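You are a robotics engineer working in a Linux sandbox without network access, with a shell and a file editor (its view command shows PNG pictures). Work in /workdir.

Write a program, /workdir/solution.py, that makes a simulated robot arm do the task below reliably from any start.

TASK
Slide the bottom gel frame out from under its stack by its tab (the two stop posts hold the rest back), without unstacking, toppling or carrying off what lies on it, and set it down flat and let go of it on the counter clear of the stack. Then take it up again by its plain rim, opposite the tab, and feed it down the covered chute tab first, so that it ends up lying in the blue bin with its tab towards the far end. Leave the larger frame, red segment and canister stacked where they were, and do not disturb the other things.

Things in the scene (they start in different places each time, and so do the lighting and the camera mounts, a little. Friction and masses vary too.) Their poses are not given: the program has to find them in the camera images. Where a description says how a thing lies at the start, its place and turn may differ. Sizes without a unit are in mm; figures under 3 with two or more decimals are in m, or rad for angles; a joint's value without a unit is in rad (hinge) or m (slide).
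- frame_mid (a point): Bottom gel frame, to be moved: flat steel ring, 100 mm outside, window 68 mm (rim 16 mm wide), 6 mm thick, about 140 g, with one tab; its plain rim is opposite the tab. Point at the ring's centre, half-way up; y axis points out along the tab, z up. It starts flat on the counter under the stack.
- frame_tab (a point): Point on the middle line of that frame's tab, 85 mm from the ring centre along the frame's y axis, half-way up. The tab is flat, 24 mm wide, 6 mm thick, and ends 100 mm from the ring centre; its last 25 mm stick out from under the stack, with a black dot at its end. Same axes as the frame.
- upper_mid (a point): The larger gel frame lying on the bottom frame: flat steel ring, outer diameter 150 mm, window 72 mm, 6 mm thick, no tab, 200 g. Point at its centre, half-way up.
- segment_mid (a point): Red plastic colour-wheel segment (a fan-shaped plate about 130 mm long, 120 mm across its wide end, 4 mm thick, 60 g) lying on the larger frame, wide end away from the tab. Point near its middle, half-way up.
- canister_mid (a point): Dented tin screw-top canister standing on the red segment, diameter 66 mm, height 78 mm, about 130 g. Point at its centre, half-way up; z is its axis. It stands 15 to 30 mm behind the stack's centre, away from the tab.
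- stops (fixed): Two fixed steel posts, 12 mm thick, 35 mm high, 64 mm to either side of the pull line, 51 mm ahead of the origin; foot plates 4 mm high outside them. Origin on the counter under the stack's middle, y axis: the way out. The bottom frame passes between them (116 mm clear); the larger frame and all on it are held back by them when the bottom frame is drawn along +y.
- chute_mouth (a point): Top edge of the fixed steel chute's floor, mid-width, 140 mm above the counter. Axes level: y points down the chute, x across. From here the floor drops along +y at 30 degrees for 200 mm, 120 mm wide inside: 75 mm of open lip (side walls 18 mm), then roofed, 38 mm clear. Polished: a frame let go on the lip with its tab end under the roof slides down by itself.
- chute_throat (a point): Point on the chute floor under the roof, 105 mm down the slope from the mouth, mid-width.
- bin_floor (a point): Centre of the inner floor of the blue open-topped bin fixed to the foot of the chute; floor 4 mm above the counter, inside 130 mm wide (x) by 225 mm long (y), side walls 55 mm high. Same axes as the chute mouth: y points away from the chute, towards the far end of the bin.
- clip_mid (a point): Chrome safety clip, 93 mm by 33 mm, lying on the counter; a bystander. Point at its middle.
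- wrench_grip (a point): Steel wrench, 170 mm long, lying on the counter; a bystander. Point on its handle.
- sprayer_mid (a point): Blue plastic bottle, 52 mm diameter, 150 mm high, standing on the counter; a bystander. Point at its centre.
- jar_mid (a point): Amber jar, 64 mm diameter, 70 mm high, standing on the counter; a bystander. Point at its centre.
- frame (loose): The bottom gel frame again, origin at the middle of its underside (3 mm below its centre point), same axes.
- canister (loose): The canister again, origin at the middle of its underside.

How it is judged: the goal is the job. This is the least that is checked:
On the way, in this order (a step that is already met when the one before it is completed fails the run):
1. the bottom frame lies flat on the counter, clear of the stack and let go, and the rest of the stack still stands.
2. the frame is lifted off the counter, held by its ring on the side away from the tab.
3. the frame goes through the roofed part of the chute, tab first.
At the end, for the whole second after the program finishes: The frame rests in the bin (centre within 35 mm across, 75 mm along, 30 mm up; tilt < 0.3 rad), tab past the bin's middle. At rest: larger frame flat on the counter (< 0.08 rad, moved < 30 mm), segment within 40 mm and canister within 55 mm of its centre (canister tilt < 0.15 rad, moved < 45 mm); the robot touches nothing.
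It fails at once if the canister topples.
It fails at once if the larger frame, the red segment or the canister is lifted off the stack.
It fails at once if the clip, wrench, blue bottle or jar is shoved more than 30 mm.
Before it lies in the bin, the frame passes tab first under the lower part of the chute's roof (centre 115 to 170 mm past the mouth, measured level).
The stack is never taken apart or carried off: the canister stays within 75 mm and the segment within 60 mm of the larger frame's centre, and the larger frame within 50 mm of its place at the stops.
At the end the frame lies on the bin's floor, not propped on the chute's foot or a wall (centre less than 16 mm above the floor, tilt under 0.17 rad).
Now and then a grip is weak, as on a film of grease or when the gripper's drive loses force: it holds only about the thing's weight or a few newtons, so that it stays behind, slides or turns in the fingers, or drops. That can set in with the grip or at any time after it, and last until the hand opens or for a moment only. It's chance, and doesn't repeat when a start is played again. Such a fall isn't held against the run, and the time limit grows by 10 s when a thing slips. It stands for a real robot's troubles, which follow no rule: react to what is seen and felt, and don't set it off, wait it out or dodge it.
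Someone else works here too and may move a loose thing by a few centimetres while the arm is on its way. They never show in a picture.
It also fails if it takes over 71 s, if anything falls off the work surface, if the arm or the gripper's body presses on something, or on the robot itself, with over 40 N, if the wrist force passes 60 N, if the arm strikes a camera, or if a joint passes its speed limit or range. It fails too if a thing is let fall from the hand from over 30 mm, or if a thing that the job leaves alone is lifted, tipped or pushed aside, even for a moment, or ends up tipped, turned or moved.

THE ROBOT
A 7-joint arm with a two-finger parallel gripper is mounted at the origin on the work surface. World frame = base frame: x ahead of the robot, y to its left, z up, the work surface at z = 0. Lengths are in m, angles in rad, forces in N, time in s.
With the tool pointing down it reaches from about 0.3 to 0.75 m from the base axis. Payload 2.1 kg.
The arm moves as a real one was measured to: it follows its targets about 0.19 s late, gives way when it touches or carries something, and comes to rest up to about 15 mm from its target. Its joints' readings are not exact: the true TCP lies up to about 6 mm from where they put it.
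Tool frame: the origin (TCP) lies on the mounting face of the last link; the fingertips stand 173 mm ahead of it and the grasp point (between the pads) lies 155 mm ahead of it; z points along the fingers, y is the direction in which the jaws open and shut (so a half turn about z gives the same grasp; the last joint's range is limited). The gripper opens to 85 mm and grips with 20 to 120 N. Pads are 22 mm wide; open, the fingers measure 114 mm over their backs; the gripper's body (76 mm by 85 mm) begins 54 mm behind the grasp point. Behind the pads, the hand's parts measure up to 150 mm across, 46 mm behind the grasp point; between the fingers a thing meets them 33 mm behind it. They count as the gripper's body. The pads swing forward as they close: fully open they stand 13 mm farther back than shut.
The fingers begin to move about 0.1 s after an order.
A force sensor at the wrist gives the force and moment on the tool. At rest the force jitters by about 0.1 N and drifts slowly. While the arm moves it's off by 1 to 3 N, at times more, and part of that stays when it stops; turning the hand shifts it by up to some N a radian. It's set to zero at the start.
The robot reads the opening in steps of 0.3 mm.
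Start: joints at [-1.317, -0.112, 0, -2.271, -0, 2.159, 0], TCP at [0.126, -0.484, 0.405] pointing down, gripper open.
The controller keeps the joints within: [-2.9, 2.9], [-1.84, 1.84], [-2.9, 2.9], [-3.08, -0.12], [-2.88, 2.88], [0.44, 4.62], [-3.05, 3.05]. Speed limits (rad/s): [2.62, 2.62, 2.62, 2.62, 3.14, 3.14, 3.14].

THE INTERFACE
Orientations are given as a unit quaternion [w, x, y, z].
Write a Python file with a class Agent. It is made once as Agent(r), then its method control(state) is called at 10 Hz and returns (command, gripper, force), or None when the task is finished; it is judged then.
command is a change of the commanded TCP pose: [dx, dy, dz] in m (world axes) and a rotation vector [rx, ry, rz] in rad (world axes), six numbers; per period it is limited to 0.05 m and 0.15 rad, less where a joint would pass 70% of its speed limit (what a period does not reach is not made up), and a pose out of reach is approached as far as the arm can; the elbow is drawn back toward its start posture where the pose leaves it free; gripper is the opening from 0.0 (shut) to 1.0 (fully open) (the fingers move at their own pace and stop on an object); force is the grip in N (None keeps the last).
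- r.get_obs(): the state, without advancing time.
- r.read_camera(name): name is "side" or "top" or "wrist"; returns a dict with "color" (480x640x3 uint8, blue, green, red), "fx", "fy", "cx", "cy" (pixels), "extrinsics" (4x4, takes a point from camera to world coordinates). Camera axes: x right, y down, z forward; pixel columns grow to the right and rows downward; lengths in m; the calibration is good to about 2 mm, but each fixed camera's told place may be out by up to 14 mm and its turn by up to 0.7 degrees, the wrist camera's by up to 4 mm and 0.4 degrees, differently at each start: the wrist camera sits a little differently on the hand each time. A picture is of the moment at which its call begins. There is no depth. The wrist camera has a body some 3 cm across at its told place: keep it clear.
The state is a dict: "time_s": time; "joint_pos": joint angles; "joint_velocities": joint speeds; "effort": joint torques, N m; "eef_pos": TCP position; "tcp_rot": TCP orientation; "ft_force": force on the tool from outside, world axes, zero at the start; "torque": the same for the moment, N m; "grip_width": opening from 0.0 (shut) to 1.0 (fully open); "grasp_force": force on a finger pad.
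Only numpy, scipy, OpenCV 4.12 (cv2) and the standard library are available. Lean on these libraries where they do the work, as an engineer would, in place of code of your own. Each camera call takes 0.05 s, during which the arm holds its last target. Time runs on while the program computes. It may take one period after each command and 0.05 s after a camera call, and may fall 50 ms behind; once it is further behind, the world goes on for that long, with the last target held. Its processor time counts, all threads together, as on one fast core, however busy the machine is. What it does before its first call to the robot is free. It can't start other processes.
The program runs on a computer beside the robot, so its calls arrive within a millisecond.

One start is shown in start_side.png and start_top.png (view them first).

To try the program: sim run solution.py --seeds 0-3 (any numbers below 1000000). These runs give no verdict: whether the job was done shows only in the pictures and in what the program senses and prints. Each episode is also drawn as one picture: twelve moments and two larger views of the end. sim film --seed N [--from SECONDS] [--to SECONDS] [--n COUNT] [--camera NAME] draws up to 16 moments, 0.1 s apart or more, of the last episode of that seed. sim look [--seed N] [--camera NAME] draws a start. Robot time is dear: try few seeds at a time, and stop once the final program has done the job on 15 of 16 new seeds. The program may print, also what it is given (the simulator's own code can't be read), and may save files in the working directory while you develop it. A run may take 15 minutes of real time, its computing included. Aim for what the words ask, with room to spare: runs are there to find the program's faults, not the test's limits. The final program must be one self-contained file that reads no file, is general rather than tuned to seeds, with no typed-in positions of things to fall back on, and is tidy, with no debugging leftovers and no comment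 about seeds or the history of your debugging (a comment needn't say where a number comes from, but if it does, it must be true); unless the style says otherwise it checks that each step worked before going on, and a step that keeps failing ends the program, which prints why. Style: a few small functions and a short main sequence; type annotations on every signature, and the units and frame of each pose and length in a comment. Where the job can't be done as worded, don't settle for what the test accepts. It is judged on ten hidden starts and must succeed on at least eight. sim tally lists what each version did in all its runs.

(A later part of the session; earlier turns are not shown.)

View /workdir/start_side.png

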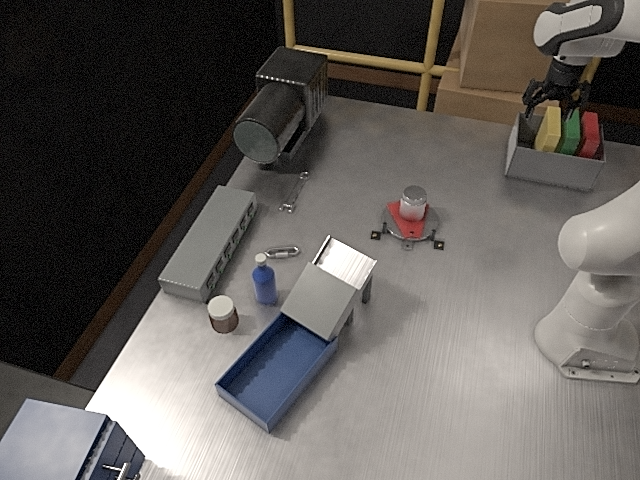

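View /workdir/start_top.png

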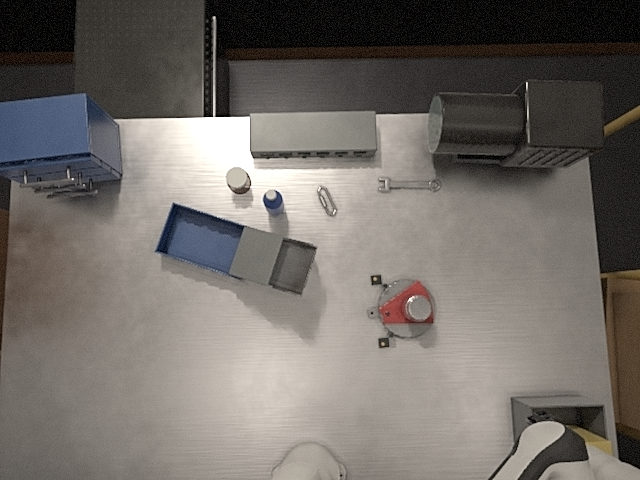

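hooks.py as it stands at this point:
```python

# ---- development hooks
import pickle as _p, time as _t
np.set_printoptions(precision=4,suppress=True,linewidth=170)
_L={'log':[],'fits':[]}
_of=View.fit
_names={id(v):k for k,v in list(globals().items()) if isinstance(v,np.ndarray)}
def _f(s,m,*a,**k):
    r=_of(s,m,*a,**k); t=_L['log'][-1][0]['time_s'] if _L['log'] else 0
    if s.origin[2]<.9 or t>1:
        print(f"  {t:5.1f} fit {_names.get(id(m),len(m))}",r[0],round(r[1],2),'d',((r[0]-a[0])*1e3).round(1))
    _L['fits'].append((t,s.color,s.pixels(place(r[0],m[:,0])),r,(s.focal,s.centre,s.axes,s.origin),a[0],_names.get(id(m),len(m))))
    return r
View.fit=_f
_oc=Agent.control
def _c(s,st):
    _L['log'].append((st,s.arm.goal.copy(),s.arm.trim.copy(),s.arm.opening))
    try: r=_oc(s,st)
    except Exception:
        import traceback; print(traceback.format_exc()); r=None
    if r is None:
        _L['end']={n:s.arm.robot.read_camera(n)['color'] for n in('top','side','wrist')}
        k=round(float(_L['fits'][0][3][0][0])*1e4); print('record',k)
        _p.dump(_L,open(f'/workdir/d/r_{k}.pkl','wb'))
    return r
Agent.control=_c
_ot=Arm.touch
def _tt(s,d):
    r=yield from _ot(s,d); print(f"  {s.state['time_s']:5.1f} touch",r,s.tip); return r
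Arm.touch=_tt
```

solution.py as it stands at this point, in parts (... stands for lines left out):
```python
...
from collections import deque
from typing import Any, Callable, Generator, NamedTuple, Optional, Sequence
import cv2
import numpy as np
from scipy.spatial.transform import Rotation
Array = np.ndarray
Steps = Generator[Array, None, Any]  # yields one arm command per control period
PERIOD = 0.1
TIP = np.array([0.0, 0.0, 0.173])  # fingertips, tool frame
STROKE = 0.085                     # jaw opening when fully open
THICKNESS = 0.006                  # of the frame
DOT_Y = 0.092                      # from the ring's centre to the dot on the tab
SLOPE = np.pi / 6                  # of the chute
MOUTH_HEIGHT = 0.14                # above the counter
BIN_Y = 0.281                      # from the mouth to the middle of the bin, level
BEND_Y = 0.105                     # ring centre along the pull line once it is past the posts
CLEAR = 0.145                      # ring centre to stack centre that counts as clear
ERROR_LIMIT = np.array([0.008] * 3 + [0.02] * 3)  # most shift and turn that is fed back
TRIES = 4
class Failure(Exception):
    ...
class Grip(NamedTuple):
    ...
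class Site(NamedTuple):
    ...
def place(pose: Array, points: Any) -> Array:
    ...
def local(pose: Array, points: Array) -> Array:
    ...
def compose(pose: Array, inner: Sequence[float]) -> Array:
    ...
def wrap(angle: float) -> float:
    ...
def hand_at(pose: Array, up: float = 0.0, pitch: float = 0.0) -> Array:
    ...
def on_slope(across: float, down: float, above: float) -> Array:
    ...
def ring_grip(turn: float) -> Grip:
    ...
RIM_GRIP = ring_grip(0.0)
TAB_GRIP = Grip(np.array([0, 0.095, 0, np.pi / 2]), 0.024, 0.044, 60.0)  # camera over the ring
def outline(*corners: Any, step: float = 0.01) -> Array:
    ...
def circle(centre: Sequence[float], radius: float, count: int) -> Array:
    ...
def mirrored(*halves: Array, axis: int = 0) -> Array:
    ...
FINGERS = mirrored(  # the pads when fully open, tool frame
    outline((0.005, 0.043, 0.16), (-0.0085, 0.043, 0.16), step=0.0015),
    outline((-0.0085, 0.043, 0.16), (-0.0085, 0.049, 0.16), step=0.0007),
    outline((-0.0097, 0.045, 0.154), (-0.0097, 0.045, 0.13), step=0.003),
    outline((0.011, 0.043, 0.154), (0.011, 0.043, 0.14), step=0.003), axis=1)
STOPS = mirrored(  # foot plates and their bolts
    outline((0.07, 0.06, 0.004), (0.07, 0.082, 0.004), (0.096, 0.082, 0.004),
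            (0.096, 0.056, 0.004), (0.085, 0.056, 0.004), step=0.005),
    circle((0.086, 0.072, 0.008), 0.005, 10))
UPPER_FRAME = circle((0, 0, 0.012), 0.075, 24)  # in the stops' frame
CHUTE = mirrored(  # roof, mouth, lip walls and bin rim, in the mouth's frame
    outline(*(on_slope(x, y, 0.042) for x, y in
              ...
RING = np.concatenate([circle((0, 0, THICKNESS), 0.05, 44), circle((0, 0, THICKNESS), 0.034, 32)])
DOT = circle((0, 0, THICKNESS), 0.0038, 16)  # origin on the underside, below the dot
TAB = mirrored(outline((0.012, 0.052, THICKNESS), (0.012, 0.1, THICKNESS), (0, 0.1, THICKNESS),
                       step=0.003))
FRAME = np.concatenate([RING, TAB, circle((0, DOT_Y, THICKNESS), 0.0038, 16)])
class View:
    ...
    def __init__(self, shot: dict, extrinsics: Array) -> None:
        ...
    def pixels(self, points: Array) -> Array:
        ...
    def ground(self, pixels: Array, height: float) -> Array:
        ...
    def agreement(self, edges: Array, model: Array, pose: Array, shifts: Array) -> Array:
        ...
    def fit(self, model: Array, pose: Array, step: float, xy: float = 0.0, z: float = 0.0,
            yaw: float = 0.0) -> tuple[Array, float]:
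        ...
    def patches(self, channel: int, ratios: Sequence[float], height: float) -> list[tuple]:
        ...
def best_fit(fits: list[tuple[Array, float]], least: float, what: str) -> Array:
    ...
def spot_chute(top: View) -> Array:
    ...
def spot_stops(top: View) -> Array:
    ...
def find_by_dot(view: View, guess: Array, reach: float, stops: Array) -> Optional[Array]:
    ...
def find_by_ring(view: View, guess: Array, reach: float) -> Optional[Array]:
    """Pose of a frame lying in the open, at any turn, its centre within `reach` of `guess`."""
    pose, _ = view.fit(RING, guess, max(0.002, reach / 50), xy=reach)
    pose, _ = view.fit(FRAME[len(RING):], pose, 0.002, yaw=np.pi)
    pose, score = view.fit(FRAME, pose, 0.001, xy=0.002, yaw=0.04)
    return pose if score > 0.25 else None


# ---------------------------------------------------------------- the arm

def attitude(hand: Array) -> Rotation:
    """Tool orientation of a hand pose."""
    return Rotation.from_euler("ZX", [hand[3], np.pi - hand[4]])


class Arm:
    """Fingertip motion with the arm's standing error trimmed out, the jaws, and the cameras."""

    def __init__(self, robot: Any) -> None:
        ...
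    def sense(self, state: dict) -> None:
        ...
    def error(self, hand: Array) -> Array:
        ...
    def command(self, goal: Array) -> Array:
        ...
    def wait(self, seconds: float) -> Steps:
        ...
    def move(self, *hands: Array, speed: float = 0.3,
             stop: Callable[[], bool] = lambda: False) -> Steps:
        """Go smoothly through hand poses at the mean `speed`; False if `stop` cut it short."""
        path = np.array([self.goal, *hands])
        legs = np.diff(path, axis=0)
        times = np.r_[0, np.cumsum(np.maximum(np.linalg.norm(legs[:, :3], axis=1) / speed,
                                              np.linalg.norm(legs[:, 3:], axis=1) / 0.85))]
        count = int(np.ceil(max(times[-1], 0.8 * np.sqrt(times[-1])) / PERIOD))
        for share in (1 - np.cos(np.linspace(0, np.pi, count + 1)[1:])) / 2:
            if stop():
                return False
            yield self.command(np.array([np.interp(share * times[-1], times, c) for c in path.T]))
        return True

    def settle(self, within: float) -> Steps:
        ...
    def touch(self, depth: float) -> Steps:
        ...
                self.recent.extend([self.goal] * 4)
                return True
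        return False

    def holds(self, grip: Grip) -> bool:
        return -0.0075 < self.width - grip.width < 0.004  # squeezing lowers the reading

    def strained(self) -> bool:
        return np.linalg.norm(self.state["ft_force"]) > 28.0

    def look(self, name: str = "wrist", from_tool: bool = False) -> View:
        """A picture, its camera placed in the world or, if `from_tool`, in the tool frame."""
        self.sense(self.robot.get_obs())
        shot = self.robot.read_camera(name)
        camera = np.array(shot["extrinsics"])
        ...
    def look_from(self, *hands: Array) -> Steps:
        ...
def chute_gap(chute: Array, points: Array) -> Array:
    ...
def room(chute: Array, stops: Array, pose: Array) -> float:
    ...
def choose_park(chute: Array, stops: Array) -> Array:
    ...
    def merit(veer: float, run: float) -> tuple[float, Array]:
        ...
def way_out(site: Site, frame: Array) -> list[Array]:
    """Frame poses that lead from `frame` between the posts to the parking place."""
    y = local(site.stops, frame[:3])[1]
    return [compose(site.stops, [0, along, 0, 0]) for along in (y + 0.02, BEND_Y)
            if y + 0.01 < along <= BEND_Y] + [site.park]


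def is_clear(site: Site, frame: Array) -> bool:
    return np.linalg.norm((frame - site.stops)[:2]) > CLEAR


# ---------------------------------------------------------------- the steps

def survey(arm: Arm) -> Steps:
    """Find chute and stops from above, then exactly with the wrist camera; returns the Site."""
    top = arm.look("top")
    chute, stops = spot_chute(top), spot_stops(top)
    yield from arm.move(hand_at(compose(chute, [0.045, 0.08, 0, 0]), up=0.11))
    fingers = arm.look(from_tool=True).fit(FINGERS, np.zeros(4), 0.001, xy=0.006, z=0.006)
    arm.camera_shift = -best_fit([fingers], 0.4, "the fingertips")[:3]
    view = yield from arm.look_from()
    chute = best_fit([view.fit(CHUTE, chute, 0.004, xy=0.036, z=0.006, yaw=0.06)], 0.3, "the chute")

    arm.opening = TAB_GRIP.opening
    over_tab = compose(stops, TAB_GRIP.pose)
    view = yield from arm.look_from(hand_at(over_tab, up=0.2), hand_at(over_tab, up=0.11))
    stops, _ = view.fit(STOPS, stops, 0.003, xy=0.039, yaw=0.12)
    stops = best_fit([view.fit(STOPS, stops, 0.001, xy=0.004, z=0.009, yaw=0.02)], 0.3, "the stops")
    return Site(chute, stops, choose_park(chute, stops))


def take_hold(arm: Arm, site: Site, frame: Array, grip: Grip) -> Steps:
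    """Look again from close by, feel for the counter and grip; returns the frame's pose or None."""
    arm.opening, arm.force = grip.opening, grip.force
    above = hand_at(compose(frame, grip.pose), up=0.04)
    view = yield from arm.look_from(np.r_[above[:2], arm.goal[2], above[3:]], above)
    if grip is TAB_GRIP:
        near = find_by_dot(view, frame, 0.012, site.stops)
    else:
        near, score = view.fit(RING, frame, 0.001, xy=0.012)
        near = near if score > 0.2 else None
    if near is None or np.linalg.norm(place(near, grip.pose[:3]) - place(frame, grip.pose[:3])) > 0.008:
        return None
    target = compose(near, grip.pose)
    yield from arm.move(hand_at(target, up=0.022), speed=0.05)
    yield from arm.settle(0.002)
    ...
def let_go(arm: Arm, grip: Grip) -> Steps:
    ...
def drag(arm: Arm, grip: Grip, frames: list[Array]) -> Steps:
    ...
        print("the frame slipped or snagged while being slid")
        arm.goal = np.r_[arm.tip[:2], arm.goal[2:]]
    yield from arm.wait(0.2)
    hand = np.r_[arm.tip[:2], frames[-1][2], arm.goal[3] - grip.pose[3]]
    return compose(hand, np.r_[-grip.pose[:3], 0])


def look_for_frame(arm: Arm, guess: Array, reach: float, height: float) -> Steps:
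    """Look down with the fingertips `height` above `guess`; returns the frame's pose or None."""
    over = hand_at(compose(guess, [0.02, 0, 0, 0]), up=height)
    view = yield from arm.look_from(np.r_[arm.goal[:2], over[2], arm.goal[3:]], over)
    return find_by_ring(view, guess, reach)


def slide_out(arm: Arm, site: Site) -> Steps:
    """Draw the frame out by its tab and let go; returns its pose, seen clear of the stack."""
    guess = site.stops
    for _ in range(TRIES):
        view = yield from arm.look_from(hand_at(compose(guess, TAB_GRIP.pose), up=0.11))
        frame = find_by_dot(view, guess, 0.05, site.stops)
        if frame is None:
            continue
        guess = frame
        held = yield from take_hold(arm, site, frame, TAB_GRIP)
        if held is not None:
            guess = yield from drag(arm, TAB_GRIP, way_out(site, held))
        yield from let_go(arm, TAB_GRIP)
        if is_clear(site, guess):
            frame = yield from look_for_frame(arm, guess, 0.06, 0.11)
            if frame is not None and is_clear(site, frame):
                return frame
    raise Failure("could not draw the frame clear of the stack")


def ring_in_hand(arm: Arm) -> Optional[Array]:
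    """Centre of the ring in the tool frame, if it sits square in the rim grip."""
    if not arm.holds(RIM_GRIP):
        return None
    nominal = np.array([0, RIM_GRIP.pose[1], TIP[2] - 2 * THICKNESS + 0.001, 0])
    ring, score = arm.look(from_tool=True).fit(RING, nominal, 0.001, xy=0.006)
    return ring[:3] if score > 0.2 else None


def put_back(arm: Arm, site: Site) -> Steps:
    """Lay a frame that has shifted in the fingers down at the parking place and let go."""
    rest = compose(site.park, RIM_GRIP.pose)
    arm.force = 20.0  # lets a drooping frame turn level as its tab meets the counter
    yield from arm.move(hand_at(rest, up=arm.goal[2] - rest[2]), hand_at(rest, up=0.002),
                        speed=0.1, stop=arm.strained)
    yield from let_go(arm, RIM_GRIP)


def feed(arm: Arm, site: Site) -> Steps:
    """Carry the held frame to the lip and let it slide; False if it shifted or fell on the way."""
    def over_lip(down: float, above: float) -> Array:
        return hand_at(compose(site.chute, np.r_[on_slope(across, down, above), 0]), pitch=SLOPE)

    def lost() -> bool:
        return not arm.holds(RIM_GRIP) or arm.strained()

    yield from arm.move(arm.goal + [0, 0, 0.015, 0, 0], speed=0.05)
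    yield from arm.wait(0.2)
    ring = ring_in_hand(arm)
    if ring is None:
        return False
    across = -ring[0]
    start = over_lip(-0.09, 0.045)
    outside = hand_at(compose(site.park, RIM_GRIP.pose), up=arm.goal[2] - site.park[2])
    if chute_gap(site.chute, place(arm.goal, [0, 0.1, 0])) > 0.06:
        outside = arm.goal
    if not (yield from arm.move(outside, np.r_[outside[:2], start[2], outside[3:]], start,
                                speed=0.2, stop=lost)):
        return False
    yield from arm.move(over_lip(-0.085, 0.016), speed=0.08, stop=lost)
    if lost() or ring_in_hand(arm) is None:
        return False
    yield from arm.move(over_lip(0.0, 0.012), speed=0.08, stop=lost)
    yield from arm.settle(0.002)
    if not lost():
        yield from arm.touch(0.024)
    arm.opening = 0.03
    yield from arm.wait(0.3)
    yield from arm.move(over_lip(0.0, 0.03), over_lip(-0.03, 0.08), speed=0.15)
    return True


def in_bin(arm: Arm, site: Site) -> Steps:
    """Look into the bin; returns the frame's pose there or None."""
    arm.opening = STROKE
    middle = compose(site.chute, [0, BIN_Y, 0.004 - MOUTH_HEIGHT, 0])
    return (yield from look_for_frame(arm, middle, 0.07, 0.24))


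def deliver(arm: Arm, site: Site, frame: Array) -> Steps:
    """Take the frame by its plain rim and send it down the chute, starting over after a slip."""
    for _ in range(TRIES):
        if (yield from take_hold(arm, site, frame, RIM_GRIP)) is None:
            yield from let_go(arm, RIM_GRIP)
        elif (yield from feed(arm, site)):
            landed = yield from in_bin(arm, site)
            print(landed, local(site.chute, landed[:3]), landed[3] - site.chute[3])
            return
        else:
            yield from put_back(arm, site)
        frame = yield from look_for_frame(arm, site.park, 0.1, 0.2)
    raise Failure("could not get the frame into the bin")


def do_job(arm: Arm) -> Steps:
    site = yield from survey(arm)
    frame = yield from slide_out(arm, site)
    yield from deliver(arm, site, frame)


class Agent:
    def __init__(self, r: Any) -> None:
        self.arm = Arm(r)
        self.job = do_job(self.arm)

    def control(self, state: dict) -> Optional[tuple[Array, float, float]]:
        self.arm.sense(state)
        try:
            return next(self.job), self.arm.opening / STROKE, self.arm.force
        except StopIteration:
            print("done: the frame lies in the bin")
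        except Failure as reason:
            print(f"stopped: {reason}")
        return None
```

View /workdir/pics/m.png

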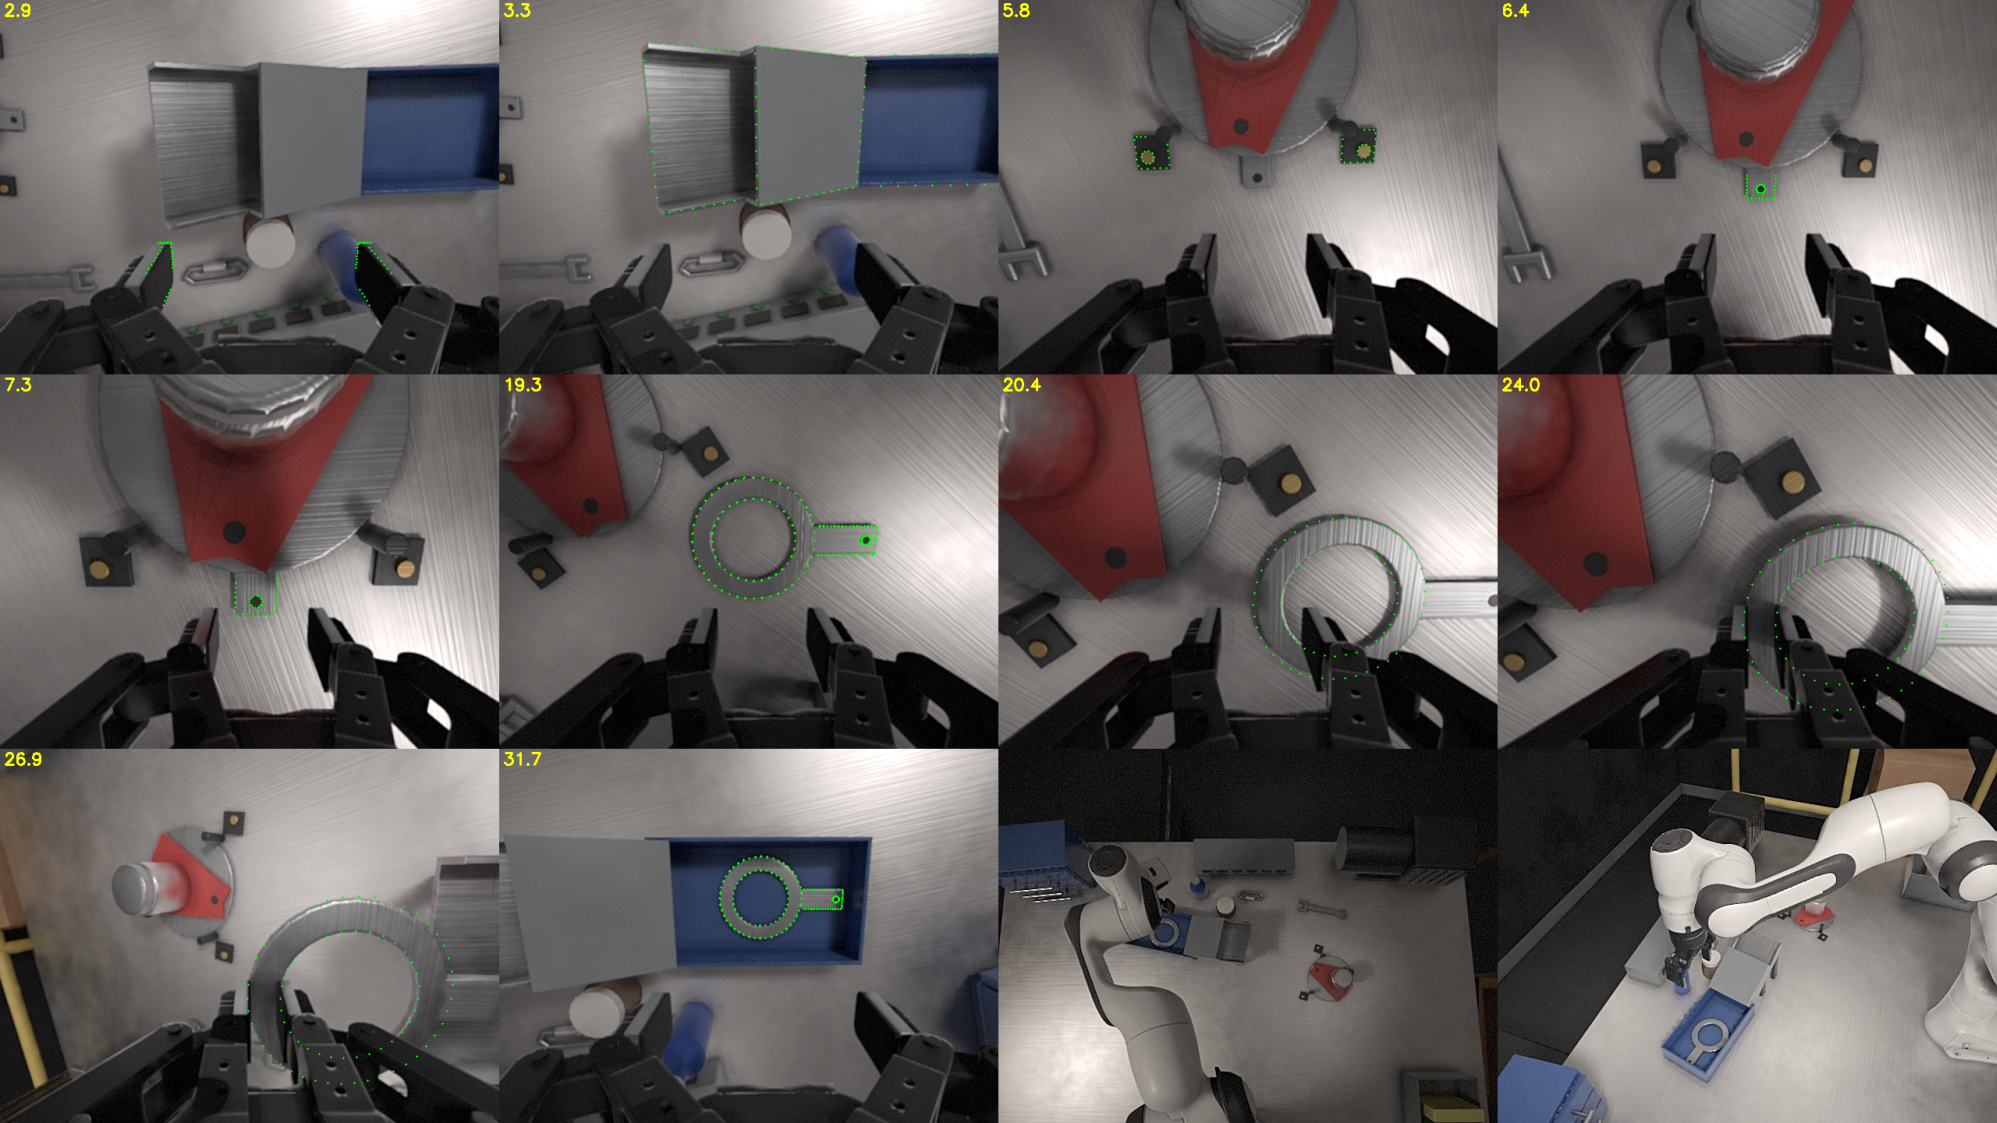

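```bash
cd /workdir; python3 - <<'E'
s=open('solution.py').read()
s=s.replace('''        count = int(np.ceil(max(times[-1], 0.8 * np.sqrt(times[-1])) / PERIOD))
''','''        gentle = 3.3 * np.sqrt(np.linalg.norm(legs[:, :3], axis=1).sum())  # bounds acceleration
        count = int(np.ceil(max(times[-1], gentle) / PERIOD))
''')
s=s.replace("    return pose if score > 0.25 else None","    return pose if score > 0.38 else None")
s=s.replace('''    def strained(self) -> bool:
        return np.linalg.norm(self.state["ft_force"]) > 28.0
''','''    def strained(self, limit: float = 25.0) -> bool:
        return np.linalg.norm(self.state["ft_force"]) > limit
''')
s=s.replace('''

# ---------------------------------------------------------------- the arm
''','''

def find_in_hand(view: View) -> Optional[tuple[float, float]]:
    """For a frame square in the rim grip, seen in the tool frame: its centre's offset along the
    tool's x axis and its droop. None if it is gone, has turned or hangs."""
    fits = []
    for droop in np.arange(-0.03, 0.25, 0.03):
        tilt = Rotation.from_euler("x", np.pi - droop)
        centre = np.r_[TIP + tilt.apply(-RIM_GRIP.pose[:3]), 0]
        fits.append((*view.fit(RING @ tilt.as_matrix().T, centre, 0.001, xy=0.005), droop, tilt))
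    centre, score, droop, tilt = max(fits, key=lambda fit: fit[1])
    tab, _ = view.fit(TAB @ tilt.as_matrix().T, centre, 0.001, yaw=0.5)
    return (centre[0], droop) if score > 0.25 and droop < 0.13 and abs(tab[3]) < 0.25 else None


# ---------------------------------------------------------------- the arm
''')
a=s.index('def is_clear(');b=s.index('# ---------------------------------------------------------------- the steps')
s=s[:a]+'''def is_clear(site: Site, frame: Array) -> bool:
    """Whether the frame is clear of the stack."""
    return np.linalg.norm((frame - site.stops)[:2]) > CLEAR


def can_lift(site: Site, frame: Array) -> bool:
    """Whether the frame can rise straight up past the chute."""
    return chute_gap(site.chute, place(frame, FRAME[:, 0])).min() > 0.02


def choose_grip(site: Site, frame: Array) -> Grip:
    """The rim grip if the hand fits there, else the grip with most room."""
    def margin(grip: Grip) -> float:
        return room(site.chute, site.stops, compose(frame, grip.pose))

    if margin(RIM_GRIP) > 0.003:
        return RIM_GRIP
    grip = max([TAB_GRIP, *map(ring_grip, np.linspace(-2.2, 2.2, 12))], key=margin)
    if margin(grip) < 0:
        raise Failure("the frame lies where the hand does not fit")
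    return grip


def way_back(site: Site, frame: Array) -> list[Array]:
    """Frame poses that lead from near the chute straight away from it, then to the parking place."""
    offset = local(site.chute, frame[:3])
    away = [np.sign(offset[0]), 0, 0] if abs(offset[0]) - 0.069 > -offset[1] else [0, -1, 0]
    away = np.r_[place(site.chute, away) - site.chute[:3], 0]
    backed = next(frame + away * run for run in np.arange(0, 0.4, 0.01)
                  if can_lift(site, frame + away * run))
    return [backed, site.park]


'''+s[b:]
a=s.index('def look_for_frame(');b=s.index('class Agent')
s=s[:a]+'''def look_for_frame(arm: Arm, guess: Array, reach: float, height: float) -> Steps:
    """Look down with the fingertips `height` above `guess`; returns the frame's pose or None."""
    over = hand_at(compose(guess, [0.17 * height, 0, 0, 0]), up=height)
    view = yield from arm.look_from(np.r_[arm.goal[:2], over[2], arm.goal[3:]], over)
    return find_by_ring(view, guess, reach)


def slide_out(arm: Arm, site: Site) -> Steps:
    """Draw the frame out by its tab and let go; returns its pose, seen clear of the stack."""
    guess = site.stops
    for _ in range(TRIES):
        view = yield from arm.look_from(hand_at(compose(guess, TAB_GRIP.pose), up=0.11))
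        frame = find_by_dot(view, guess, 0.05, site.stops)
        if frame is None:
            continue
        guess = frame
        held = yield from take_hold(arm, site, frame, TAB_GRIP)
        if held is not None:
            guess = yield from drag(arm, TAB_GRIP, way_out(site, held))
        yield from let_go(arm, TAB_GRIP)
        if is_clear(site, guess):
            frame = yield from look_for_frame(arm, guess, 0.06, 0.11)
            if frame is not None and is_clear(site, frame):
                return frame
            guess = guess if frame is None else frame
    raise Failure("could not draw the frame clear of the stack")


def over_lip(site: Site, seat: tuple[float, float], down: float, above: float) -> Array:
    """Hand pose `down` the slope from the mouth and `above` the chute floor that holds the frame
    mid-width and parallel to the floor; `seat` is what find_in_hand gave."""
    offset, droop = seat
    point = np.r_[on_slope(-offset, down, above), 0]
    return hand_at(compose(site.chute, point), pitch=SLOPE - droop)


def carry(arm: Arm, site: Site) -> Steps:
    """Lift the frame and bring its tab over the lip, checking the grip after each leg; returns
    how it sits in the hand, or None if it has slipped."""
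    def lost() -> bool:
        return not arm.holds(RIM_GRIP) or arm.strained(12.0)

    start, ready = arm.goal, over_lip(site, (0.0, 0.0), -0.09, 0.045)
    seat = None
    for hand in (start + [0, 0, 0.03, 0, 0], np.r_[start[:2], ready[2], start[3:]], ready):
        yield from arm.move(hand, speed=0.2, stop=lost)
        yield from arm.wait(0.2)
        seat = None if lost() else find_in_hand(arm.look(from_tool=True))
        if seat is None:
            print("the frame slipped while being carried")
            break
    return seat


def put_back(arm: Arm, site: Site, spot: Array) -> Steps:
    """After a slip: if the frame is still in the fingers, lay it down again at the pose `spot`."""
    if arm.width > 0.002:
        rest = hand_at(compose(spot, RIM_GRIP.pose), up=0.002)
        yield from arm.move(np.r_[rest[:2], arm.goal[2], rest[3:]], speed=0.15, stop=arm.strained)
        yield from arm.move(rest, speed=0.08, stop=arm.strained)
        yield from arm.wait(0.3)
    yield from let_go(arm, RIM_GRIP)


def feed(arm: Arm, site: Site, seat: tuple[float, float]) -> Steps:
    """Pass the tab under the roof, lay the frame on the lip, and draw the finger out of it."""
    yield from arm.move(over_lip(site, seat, -0.08, 0.016), over_lip(site, seat, 0.0, 0.012),
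                        speed=0.07, stop=lambda: arm.strained(12.0))
    yield from arm.settle(0.002)
    if arm.holds(RIM_GRIP) and not arm.strained(12.0):
        yield from arm.touch(0.024)
    arm.opening = 0.03
    yield from arm.wait(0.3)
    yield from arm.move(arm.goal + np.r_[attitude(arm.goal).apply([0, 0, -0.03]), 0, 0],
                        over_lip(site, seat, -0.03, 0.08), speed=0.15)


def search(arm: Arm, site: Site, places: list[Array]) -> Steps:
    """Look from high up round each of the poses `places` in turn; returns the frame's pose."""
    arm.opening = STROKE
    for spot in places:
        frame = yield from look_for_frame(arm, spot, 0.14, 0.24)
        if frame is not None:
            return frame
    raise Failure("the frame is neither in the bin nor lying flat on the counter")


def deliver(arm: Arm, site: Site, frame: Array) -> Steps:
    """Take the frame by its plain rim and send it down the chute, starting over after a slip;
    returns its pose in the bin."""
    bin_floor = compose(site.chute, [0, BIN_Y, 0.004 - MOUTH_HEIGHT, 0])
    below_lip = np.r_[place(site.chute, [0, -0.07, 0])[:2], site.stops[2], site.chute[3]]
    for _ in range(TRIES):
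        grip = choose_grip(site, frame)
        places = [np.r_[frame[:3], site.chute[3]], below_lip, bin_floor]
        held = yield from take_hold(arm, site, frame, grip)
        if held is not None and not (grip is RIM_GRIP and can_lift(site, held)):
            held = yield from drag(arm, grip, way_back(site, held))
            places[0] = np.r_[held[:3], site.chute[3]]
        if held is None or grip is not RIM_GRIP or not arm.holds(grip):
            yield from let_go(arm, grip)
        elif (seat := (yield from carry(arm, site))) is None:
            yield from put_back(arm, site, held)
        else:
            yield from feed(arm, site, seat)
            places.reverse()
        frame = yield from search(arm, site, places)
        if np.all(np.abs(local(bin_floor, frame[:3])[:2]) < [0.035, 0.075]):
            return frame
    raise Failure("could not get the frame into the bin")


def do_job(arm: Arm) -> Steps:
    site = yield from survey(arm)
    frame = yield from slide_out(arm, site)
    frame = yield from deliver(arm, site, frame)
    along, turn = local(site.chute, frame[:3])[1] - BIN_Y, wrap(frame[3] - site.chute[3])
    if along + 0.085 * np.cos(turn) < 0 or abs(turn) > np.pi / 2:
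        raise Failure("the frame is in the bin, but its tab is not towards the far end")
    print(f"done: the frame lies {along:+.3f} m from the bin's middle, turned {turn:+.2f} rad")


'''+s[b:]
s=s.replace('''        except StopIteration:
            print("done: the frame lies in the bin")
''','''        except StopIteration:
            pass
''')
open('solution.py','w').write(s)
h=open('hooks.py').read()
h=h.replace("    if s.origin[2]<.9 or t>1:","    if len(m)==76 and m is not RING:\n        _L.setdefault('ih',[]).append((r[1],(t,s.color,s.pixels(place(r[0],m[:,0])),r)));return r\n    if _L.get('ih'):\n        sc=[x[0] for x in _L['ih']];b=max(_L.pop('ih'),key=lambda x:x[0])[1];_L['fits'].append(b);print(f'  {t:5.1f} inhand',b[3][0],np.round(sc,2))\n    if (s.origin[2]<.9 or t>1) and len(m)!=56:")
h=h.replace("    if r is None:\n","    if r is None:\n        F=np.array([np.linalg.norm(l[0]['ft_force']) for l in _L['log']]);print('  maxF',F.max().round(1),'at',_L['log'][F.argmax()][0]['time_s'])\n")
open('hooks.py','w').write(h)
E
cat solution.py hooks.py > dev.py; sim run dev.py --seeds 1-4
```

```text
seed 1: ran (47.02 s, 0.32 s of it while the program computed)
  peaks (forces smoothed over 0.04 s; joint_speed as a share of its limit): {'wrist_N': 7.99, 'joint_speed': 0.56}
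  printed:
        3.3 fit FINGERS [ 0.0009  0.0033 -0.0004  0.    ] 0.82 d [ 0.9  3.3 -0.4  0. ]
        3.8 fit CHUTE [ 0.6174 -0.0052  0.14   -0.0516] 0.75 d [ 17.5 -25.5   0.   -8.3]
        6.8 fit STOPS [ 0.5864 -0.3835  0.      0.3286] 0.81 d [ 16.5 -26.2   0.   34.1]
        6.8 fit STOPS [ 0.5864 -0.3835  0.0007  0.3286] 0.83 d [0.  0.  0.7 0. ]
        7.9 fit DOT [ 0.5567 -0.2979  0.0007  0.3286] 0.95 d [ 0.  -1.5  0.   0. ]
        7.9 fit 21 [ 0.5567 -0.2979  0.0007  0.2119] 0.43 d [   0.     0.     0.  -116.7]
        9.2 fit DOT [ 0.5564 -0.2964  0.0007  0.2119] 0.96 d [-0.3  1.5  0.   0. ]
        9.2 fit 22 [ 0.5564 -0.2964  0.0007  0.2119] 0.35 d [0. 0. 0. 0.]
       11.4 touch True [ 0.5554 -0.2931 -0.0003]
       19.9 fit RING [ 0.5271 -0.2101  0.0007  0.3286] 0.69 d [ 1. -2.  0.  0.]
       19.9 fit FRAME [ 0.5271 -0.2106  0.0007  0.355 ] 0.66 d [ 0.  -0.5  0.  -3.1]
       21.5 fit RING [ 0.5264 -0.2098  0.0007  0.355 ] 0.6 d [-0.8  0.8  0.   0. ]
       23.6 touch True [ 0.5399 -0.2488  0.0006]
       25.3 inhand [ 0.     -0.0415  0.1743  0.    ] [0.3  0.33 0.42 0.41 0.41 0.36 0.33 0.3  0.3  0.31]
       25.3 fit 40 [ 0.     -0.0415  0.1743  0.439 ] 0.3 d [  0.   0.   0. 439.]
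    the frame slipped while being carried
       29.5 fit RING [ 0.5271 -0.219   0.0007 -0.0516] 0.7 d [ 0.  -8.4  0.   0. ]
       29.5 fit FRAME [ 0.5271 -0.219   0.0007  0.3692] 0.69 d [ 0.   0.   0.  13.3]
       31.7 fit RING [ 0.5271 -0.2132  0.0007  0.3692] 0.56 d [0.  5.8 0.  0. ]
       33.8 touch True [ 0.5415 -0.2523  0.0004]
       35.5 inhand [-0.0008 -0.0417  0.1755  0.    ] [0.27 0.31 0.38 0.39 0.37 0.33 0.29 0.27 0.29 0.3 ]
       35.5 fit 40 [-0.0008 -0.0417  0.1755  0.0213] 0.4 d [ 0.   0.   0.  21.3]
       37.2 inhand [ 0.     -0.0429  0.1755  0.    ] [0.31 0.38 0.41 0.43 0.42 0.43 0.37 0.35 0.34 0.34]
       37.2 fit 40 [ 0.     -0.0429  0.1755  0.0122] 0.41 d [ 0.   0.   0.  12.2]
       39.0 inhand [ 0.0003 -0.0417  0.1755  0.    ] [0.33 0.39 0.44 0.44 0.43 0.41 0.39 0.4  0.37 0.38]
       39.0 fit 40 [ 0.0003 -0.0417  0.1755  0.0213] 0.38 d [ 0.   0.   0.  21.3]
       42.0 touch True [ 0.6205 -0.0013  0.1438]
       45.5 fit RING [ 0.6479  0.2705  0.004  -0.0516] 0.92 d [16.1 -4.9  0.   0. ]
       45.5 fit FRAME [0.6479 0.27   0.004  0.2201] 0.92 d [ 0.  -0.5  0.   0. ]
    done: the frame lies -0.005 m from the bin's middle, turned +0.27 rad
      maxF 11.6 at 11.3667
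    record 5989
seed 2: ran (37.54 s, 0.29 s of it while the program computed)
  peaks (forces smoothed over 0.04 s; joint_speed as a share of its limit): {'wrist_N': 7.58, 'joint_speed': 0.51}
  printed:
        3.1 fit FINGERS [0.0023 0.0001 0.0008 0.    ] 0.93 d [2.3 0.1 0.8 0. ]
        3.5 fit CHUTE [ 0.4859  0.0119  0.14   -0.1435] 0.77 d [-6.  -9.   0.  11.7]
        6.4 fit STOPS [ 0.5064 -0.4199  0.     -0.3426] 0.92 d [-10.5  -7.5   0.   13.4]
        6.4 fit STOPS [ 0.5064 -0.4199  0.0007 -0.3426] 0.92 d [0.  0.  0.7 0. ]
        7.2 fit DOT [ 0.5409 -0.335   0.0007 -0.3426] 0.96 d [ 3.6 -1.8  0.   0. ]
        7.2 fit 22 [ 0.5409 -0.335   0.0007 -0.4982] 0.41 d [   0.     0.     0.  -155.6]
        8.7 fit DOT [ 0.5418 -0.3332  0.0007 -0.4982] 0.96 d [0.9 1.8 0.  0. ]
        8.7 fit 23 [ 0.5418 -0.3332  0.0007 -0.284 ] 0.39 d [  0.    0.    0.  214.2]
       11.1 touch True [ 0.5431 -0.3306 -0.0001]
       20.4 fit RING [ 0.5151 -0.2246  0.0007  0.1574] 0.69 d [-10.   -3.5   0.    0. ]
       20.4 fit FRAME [ 0.5156 -0.2251  0.0007  0.0652] 0.71 d [ 0.5 -0.5  0.   8.2]
       22.1 fit RING [ 0.5144 -0.2236  0.0007  0.0652] 0.56 d [-1.2  1.5  0.   0. ]
       24.1 touch True [ 0.5166 -0.2653  0.0005]
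       25.8 inhand [ 0.0003 -0.0411  0.1768  0.    ] [0.28 0.31 0.36 0.4  0.42 0.37 0.32 0.31 0.34 0.35]
       25.8 fit 40 [ 0.0003 -0.0411  0.1768  0.0518] 0.48 d [ 0.   0.   0.  51.8]
       27.6 inhand [ 0.0005 -0.0409  0.1755  0.    ] [0.31 0.37 0.43 0.49 0.47 0.43 0.4  0.37 0.32 0.34]
       27.6 fit 40 [ 0.0005 -0.0409  0.1755  0.0305] 0.49 d [ 0.   0.   0.  30.5]
       29.4 inhand [ 0.0003 -0.0421  0.1768  0.    ] [0.29 0.33 0.4  0.46 0.46 0.44 0.42 0.39 0.35 0.37]
       29.4 fit 40 [ 0.0003 -0.0421  0.1768  0.0579] 0.5 d [ 0.   0.   0.  57.9]
       32.5 touch True [0.4889 0.0156 0.1421]
       36.0 fit RING [ 0.5366  0.2914  0.004  -0.1435] 0.93 d [10.5  1.4  0.   0. ]
       36.0 fit FRAME [ 0.5361  0.2914  0.004  -0.0195] 0.93 d [-0.5  0.   0.   0. ]
    done: the frame lies +0.003 m from the bin's middle, turned +0.12 rad
      maxF 6.2 at 11.1417
    record 4920
seed 3: ran (36.48 s, 0.33 s of it while the program computed)
  peaks (forces smoothed over 0.04 s; joint_speed as a share of its limit): {'wrist_N': 13.66, 'joint_speed': 0.6}
  printed:
        3.1 fit FINGERS [-0.001   0.0003 -0.0021  0.    ] 0.95 d [-1.   0.2 -2.1  0. ]
        3.6 fit CHUTE [ 0.4715  0.0259  0.1385 -0.3513] 0.8 d [ 5.5  0.  -1.5 17.1]
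        6.7 fit STOPS [ 0.3962 -0.2719  0.      0.103 ] 0.86 d [ 3.8  7.1  0.  17.3]
        6.7 fit STOPS [ 0.3962 -0.2719  0.      0.103 ] 0.86 d [0. 0. 0. 0.]
        7.5 fit DOT [ 0.3877 -0.1815  0.      0.103 ] 0.96 d [ 0.9 -1.2  0.   0. ]
        7.5 fit 22 [ 0.3877 -0.1815  0.      0.0252] 0.48 d [  0.    0.    0.  -77.8]
        8.8 fit DOT [ 0.3877 -0.1797  0.      0.0252] 0.96 d [0.  1.8 0.  0. ]
        8.8 fit 22 [ 0.3877 -0.1797  0.      0.044 ] 0.55 d [ 0.   0.   0.  18.7]
       10.9 touch True [ 0.3877 -0.1767 -0.0007]
       19.6 fit RING [ 0.3533 -0.0979  0.      0.403 ] 0.75 d [ 0.  -4.5  0.   0. ]
       19.6 fit FRAME [ 0.3528 -0.0979  0.      0.4066] 0.76 d [-0.5  0.   0.  -8.2]
       21.2 fit RING [ 0.3495 -0.0979  0.      0.4066] 0.6 d [-3.2  0.   0.   0. ]
       23.2 touch True [ 0.3663 -0.1366 -0.0002]
       24.9 inhand [ 0.0003 -0.0404  0.1755  0.    ] [0.32 0.36 0.43 0.48 0.47 0.44 0.39 0.36 0.36 0.38]
       24.9 fit 40 [ 0.0003 -0.0404  0.1755  0.0336] 0.42 d [ 0.   0.   0.  33.6]
       26.6 inhand [ 0.     -0.041   0.1743  0.    ] [0.35 0.41 0.54 0.53 0.53 0.49 0.42 0.39 0.38 0.39]
       26.6 fit 40 [ 0.     -0.041   0.1743 -0.0183] 0.31 d [  0.    0.    0.  -18.3]
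       28.2 inhand [ 0.0003 -0.0424  0.178   0.    ] [0.3  0.35 0.47 0.5  0.48 0.5  0.44 0.43 0.43 0.45]
       28.2 fit 40 [ 0.0003 -0.0424  0.178   0.0701] 0.54 d [ 0.   0.   0.  70.1]
       31.4 touch True [0.4744 0.0294 0.1421]
       34.9 fit RING [ 0.5751  0.2877  0.0025 -0.3513] 0.93 d [ 7.  -2.1  0.   0. ]
       34.9 fit FRAME [ 0.5751  0.2877  0.0025 -0.3218] 0.93 d [0. 0. 0. 0.]
    done: the frame lies +0.000 m from the bin's middle, turned +0.03 rad
      maxF 13.4 at 11.275
    record 4660
seed 4: ran (38.17 s, 0.32 s of it while the program computed)
  peaks (forces smoothed over 0.04 s; joint_speed as a share of its limit): {'wrist_N': 5.83, 'joint_speed': 0.66}
  printed:
        3.2 fit FINGERS [-0.0018  0.0004  0.0034  0.    ] 0.92 d [-1.8  0.4  3.4  0. ]
        3.7 fit CHUTE [ 0.5112  0.0718  0.1408 -0.4261] 0.82 d [15.5 -8.5  0.8 17.1]
        6.7 fit STOPS [ 0.5707 -0.2586  0.     -0.089 ] 0.85 d [18.7 -8.2  0.  34.1]
        6.7 fit STOPS [ 0.5707 -0.2591  0.0015 -0.089 ] 0.87 d [ 0.  -0.5  1.5  0. ]
        7.7 fit DOT [ 0.5819 -0.1689  0.0015 -0.089 ] 0.95 d [ 3.  -1.5  0.   0. ]
        7.7 fit 21 [ 0.5819 -0.1689  0.0015 -0.1668] 0.52 d [  0.    0.    0.  -77.8]
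        9.0 fit DOT [ 0.5813 -0.1677  0.0015 -0.1668] 0.96 d [-0.6  1.2  0.   0. ]
        9.0 fit 22 [ 0.5813 -0.1677  0.0015 -0.148 ] 0.47 d [ 0.   0.   0.  18.7]
       11.2 touch True [ 0.5813 -0.1646 -0.0001]
       20.9 fit RING [ 0.5178 -0.0907  0.0015  0.711 ] 0.68 d [-2.  -3.5  0.   0. ]
       20.9 fit FRAME [ 0.5203 -0.0912  0.0015  0.7208] 0.71 d [ 2.5 -0.5  0.  21.6]
       22.5 fit RING [ 0.5176 -0.0915  0.0015  0.7208] 0.58 d [-2.8 -0.3  0.   0. ]
       24.7 touch True [ 0.5443 -0.1226  0.0004]
       26.4 inhand [ 0.001  -0.0411  0.1768  0.    ] [0.27 0.29 0.34 0.34 0.35 0.33 0.28 0.26 0.29 0.33]
       26.4 fit 40 [ 0.001  -0.0411  0.1768  0.0457] 0.48 d [ 0.   0.   0.  45.7]
       28.1 inhand [ 0.0003 -0.0414  0.1755  0.    ] [0.28 0.3  0.38 0.45 0.43 0.37 0.32 0.3  0.31 0.33]
       28.1 fit 40 [ 0.0003 -0.0414  0.1755  0.0305] 0.39 d [ 0.   0.   0.  30.5]
       29.9 inhand [ 0.001  -0.0419  0.178   0.    ] [0.45 0.47 0.46 0.47 0.45 0.48 0.45 0.45 0.46 0.47]
       29.9 fit 40 [ 0.001  -0.0419  0.178   0.064 ] 0.43 d [ 0.  0.  0. 64.]
       33.1 touch True [0.5132 0.0752 0.1423]
       36.6 fit RING [ 0.6421  0.3109  0.0048 -0.4261] 0.92 d [ 14.7 -16.8   0.    0. ]
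       36.6 fit FRAME [ 0.6416  0.3109  0.0048 -0.0068] 0.92 d [-0.5  0.   0.   0. ]
    done: the frame lies -0.009 m from the bin's middle, turned +0.42 rad
      maxF 6.1 at 14.4583
    record 4957
seed 1 drawn, picture: /workdir/pics/film_23_1.png
seed 2 drawn, picture: /workdir/pics/film_23_2.png
seed 3 drawn, picture: /workdir/pics/film_23_3.png
seed 4 drawn, picture: /workdir/pics/film_23_4.png
4 run
```

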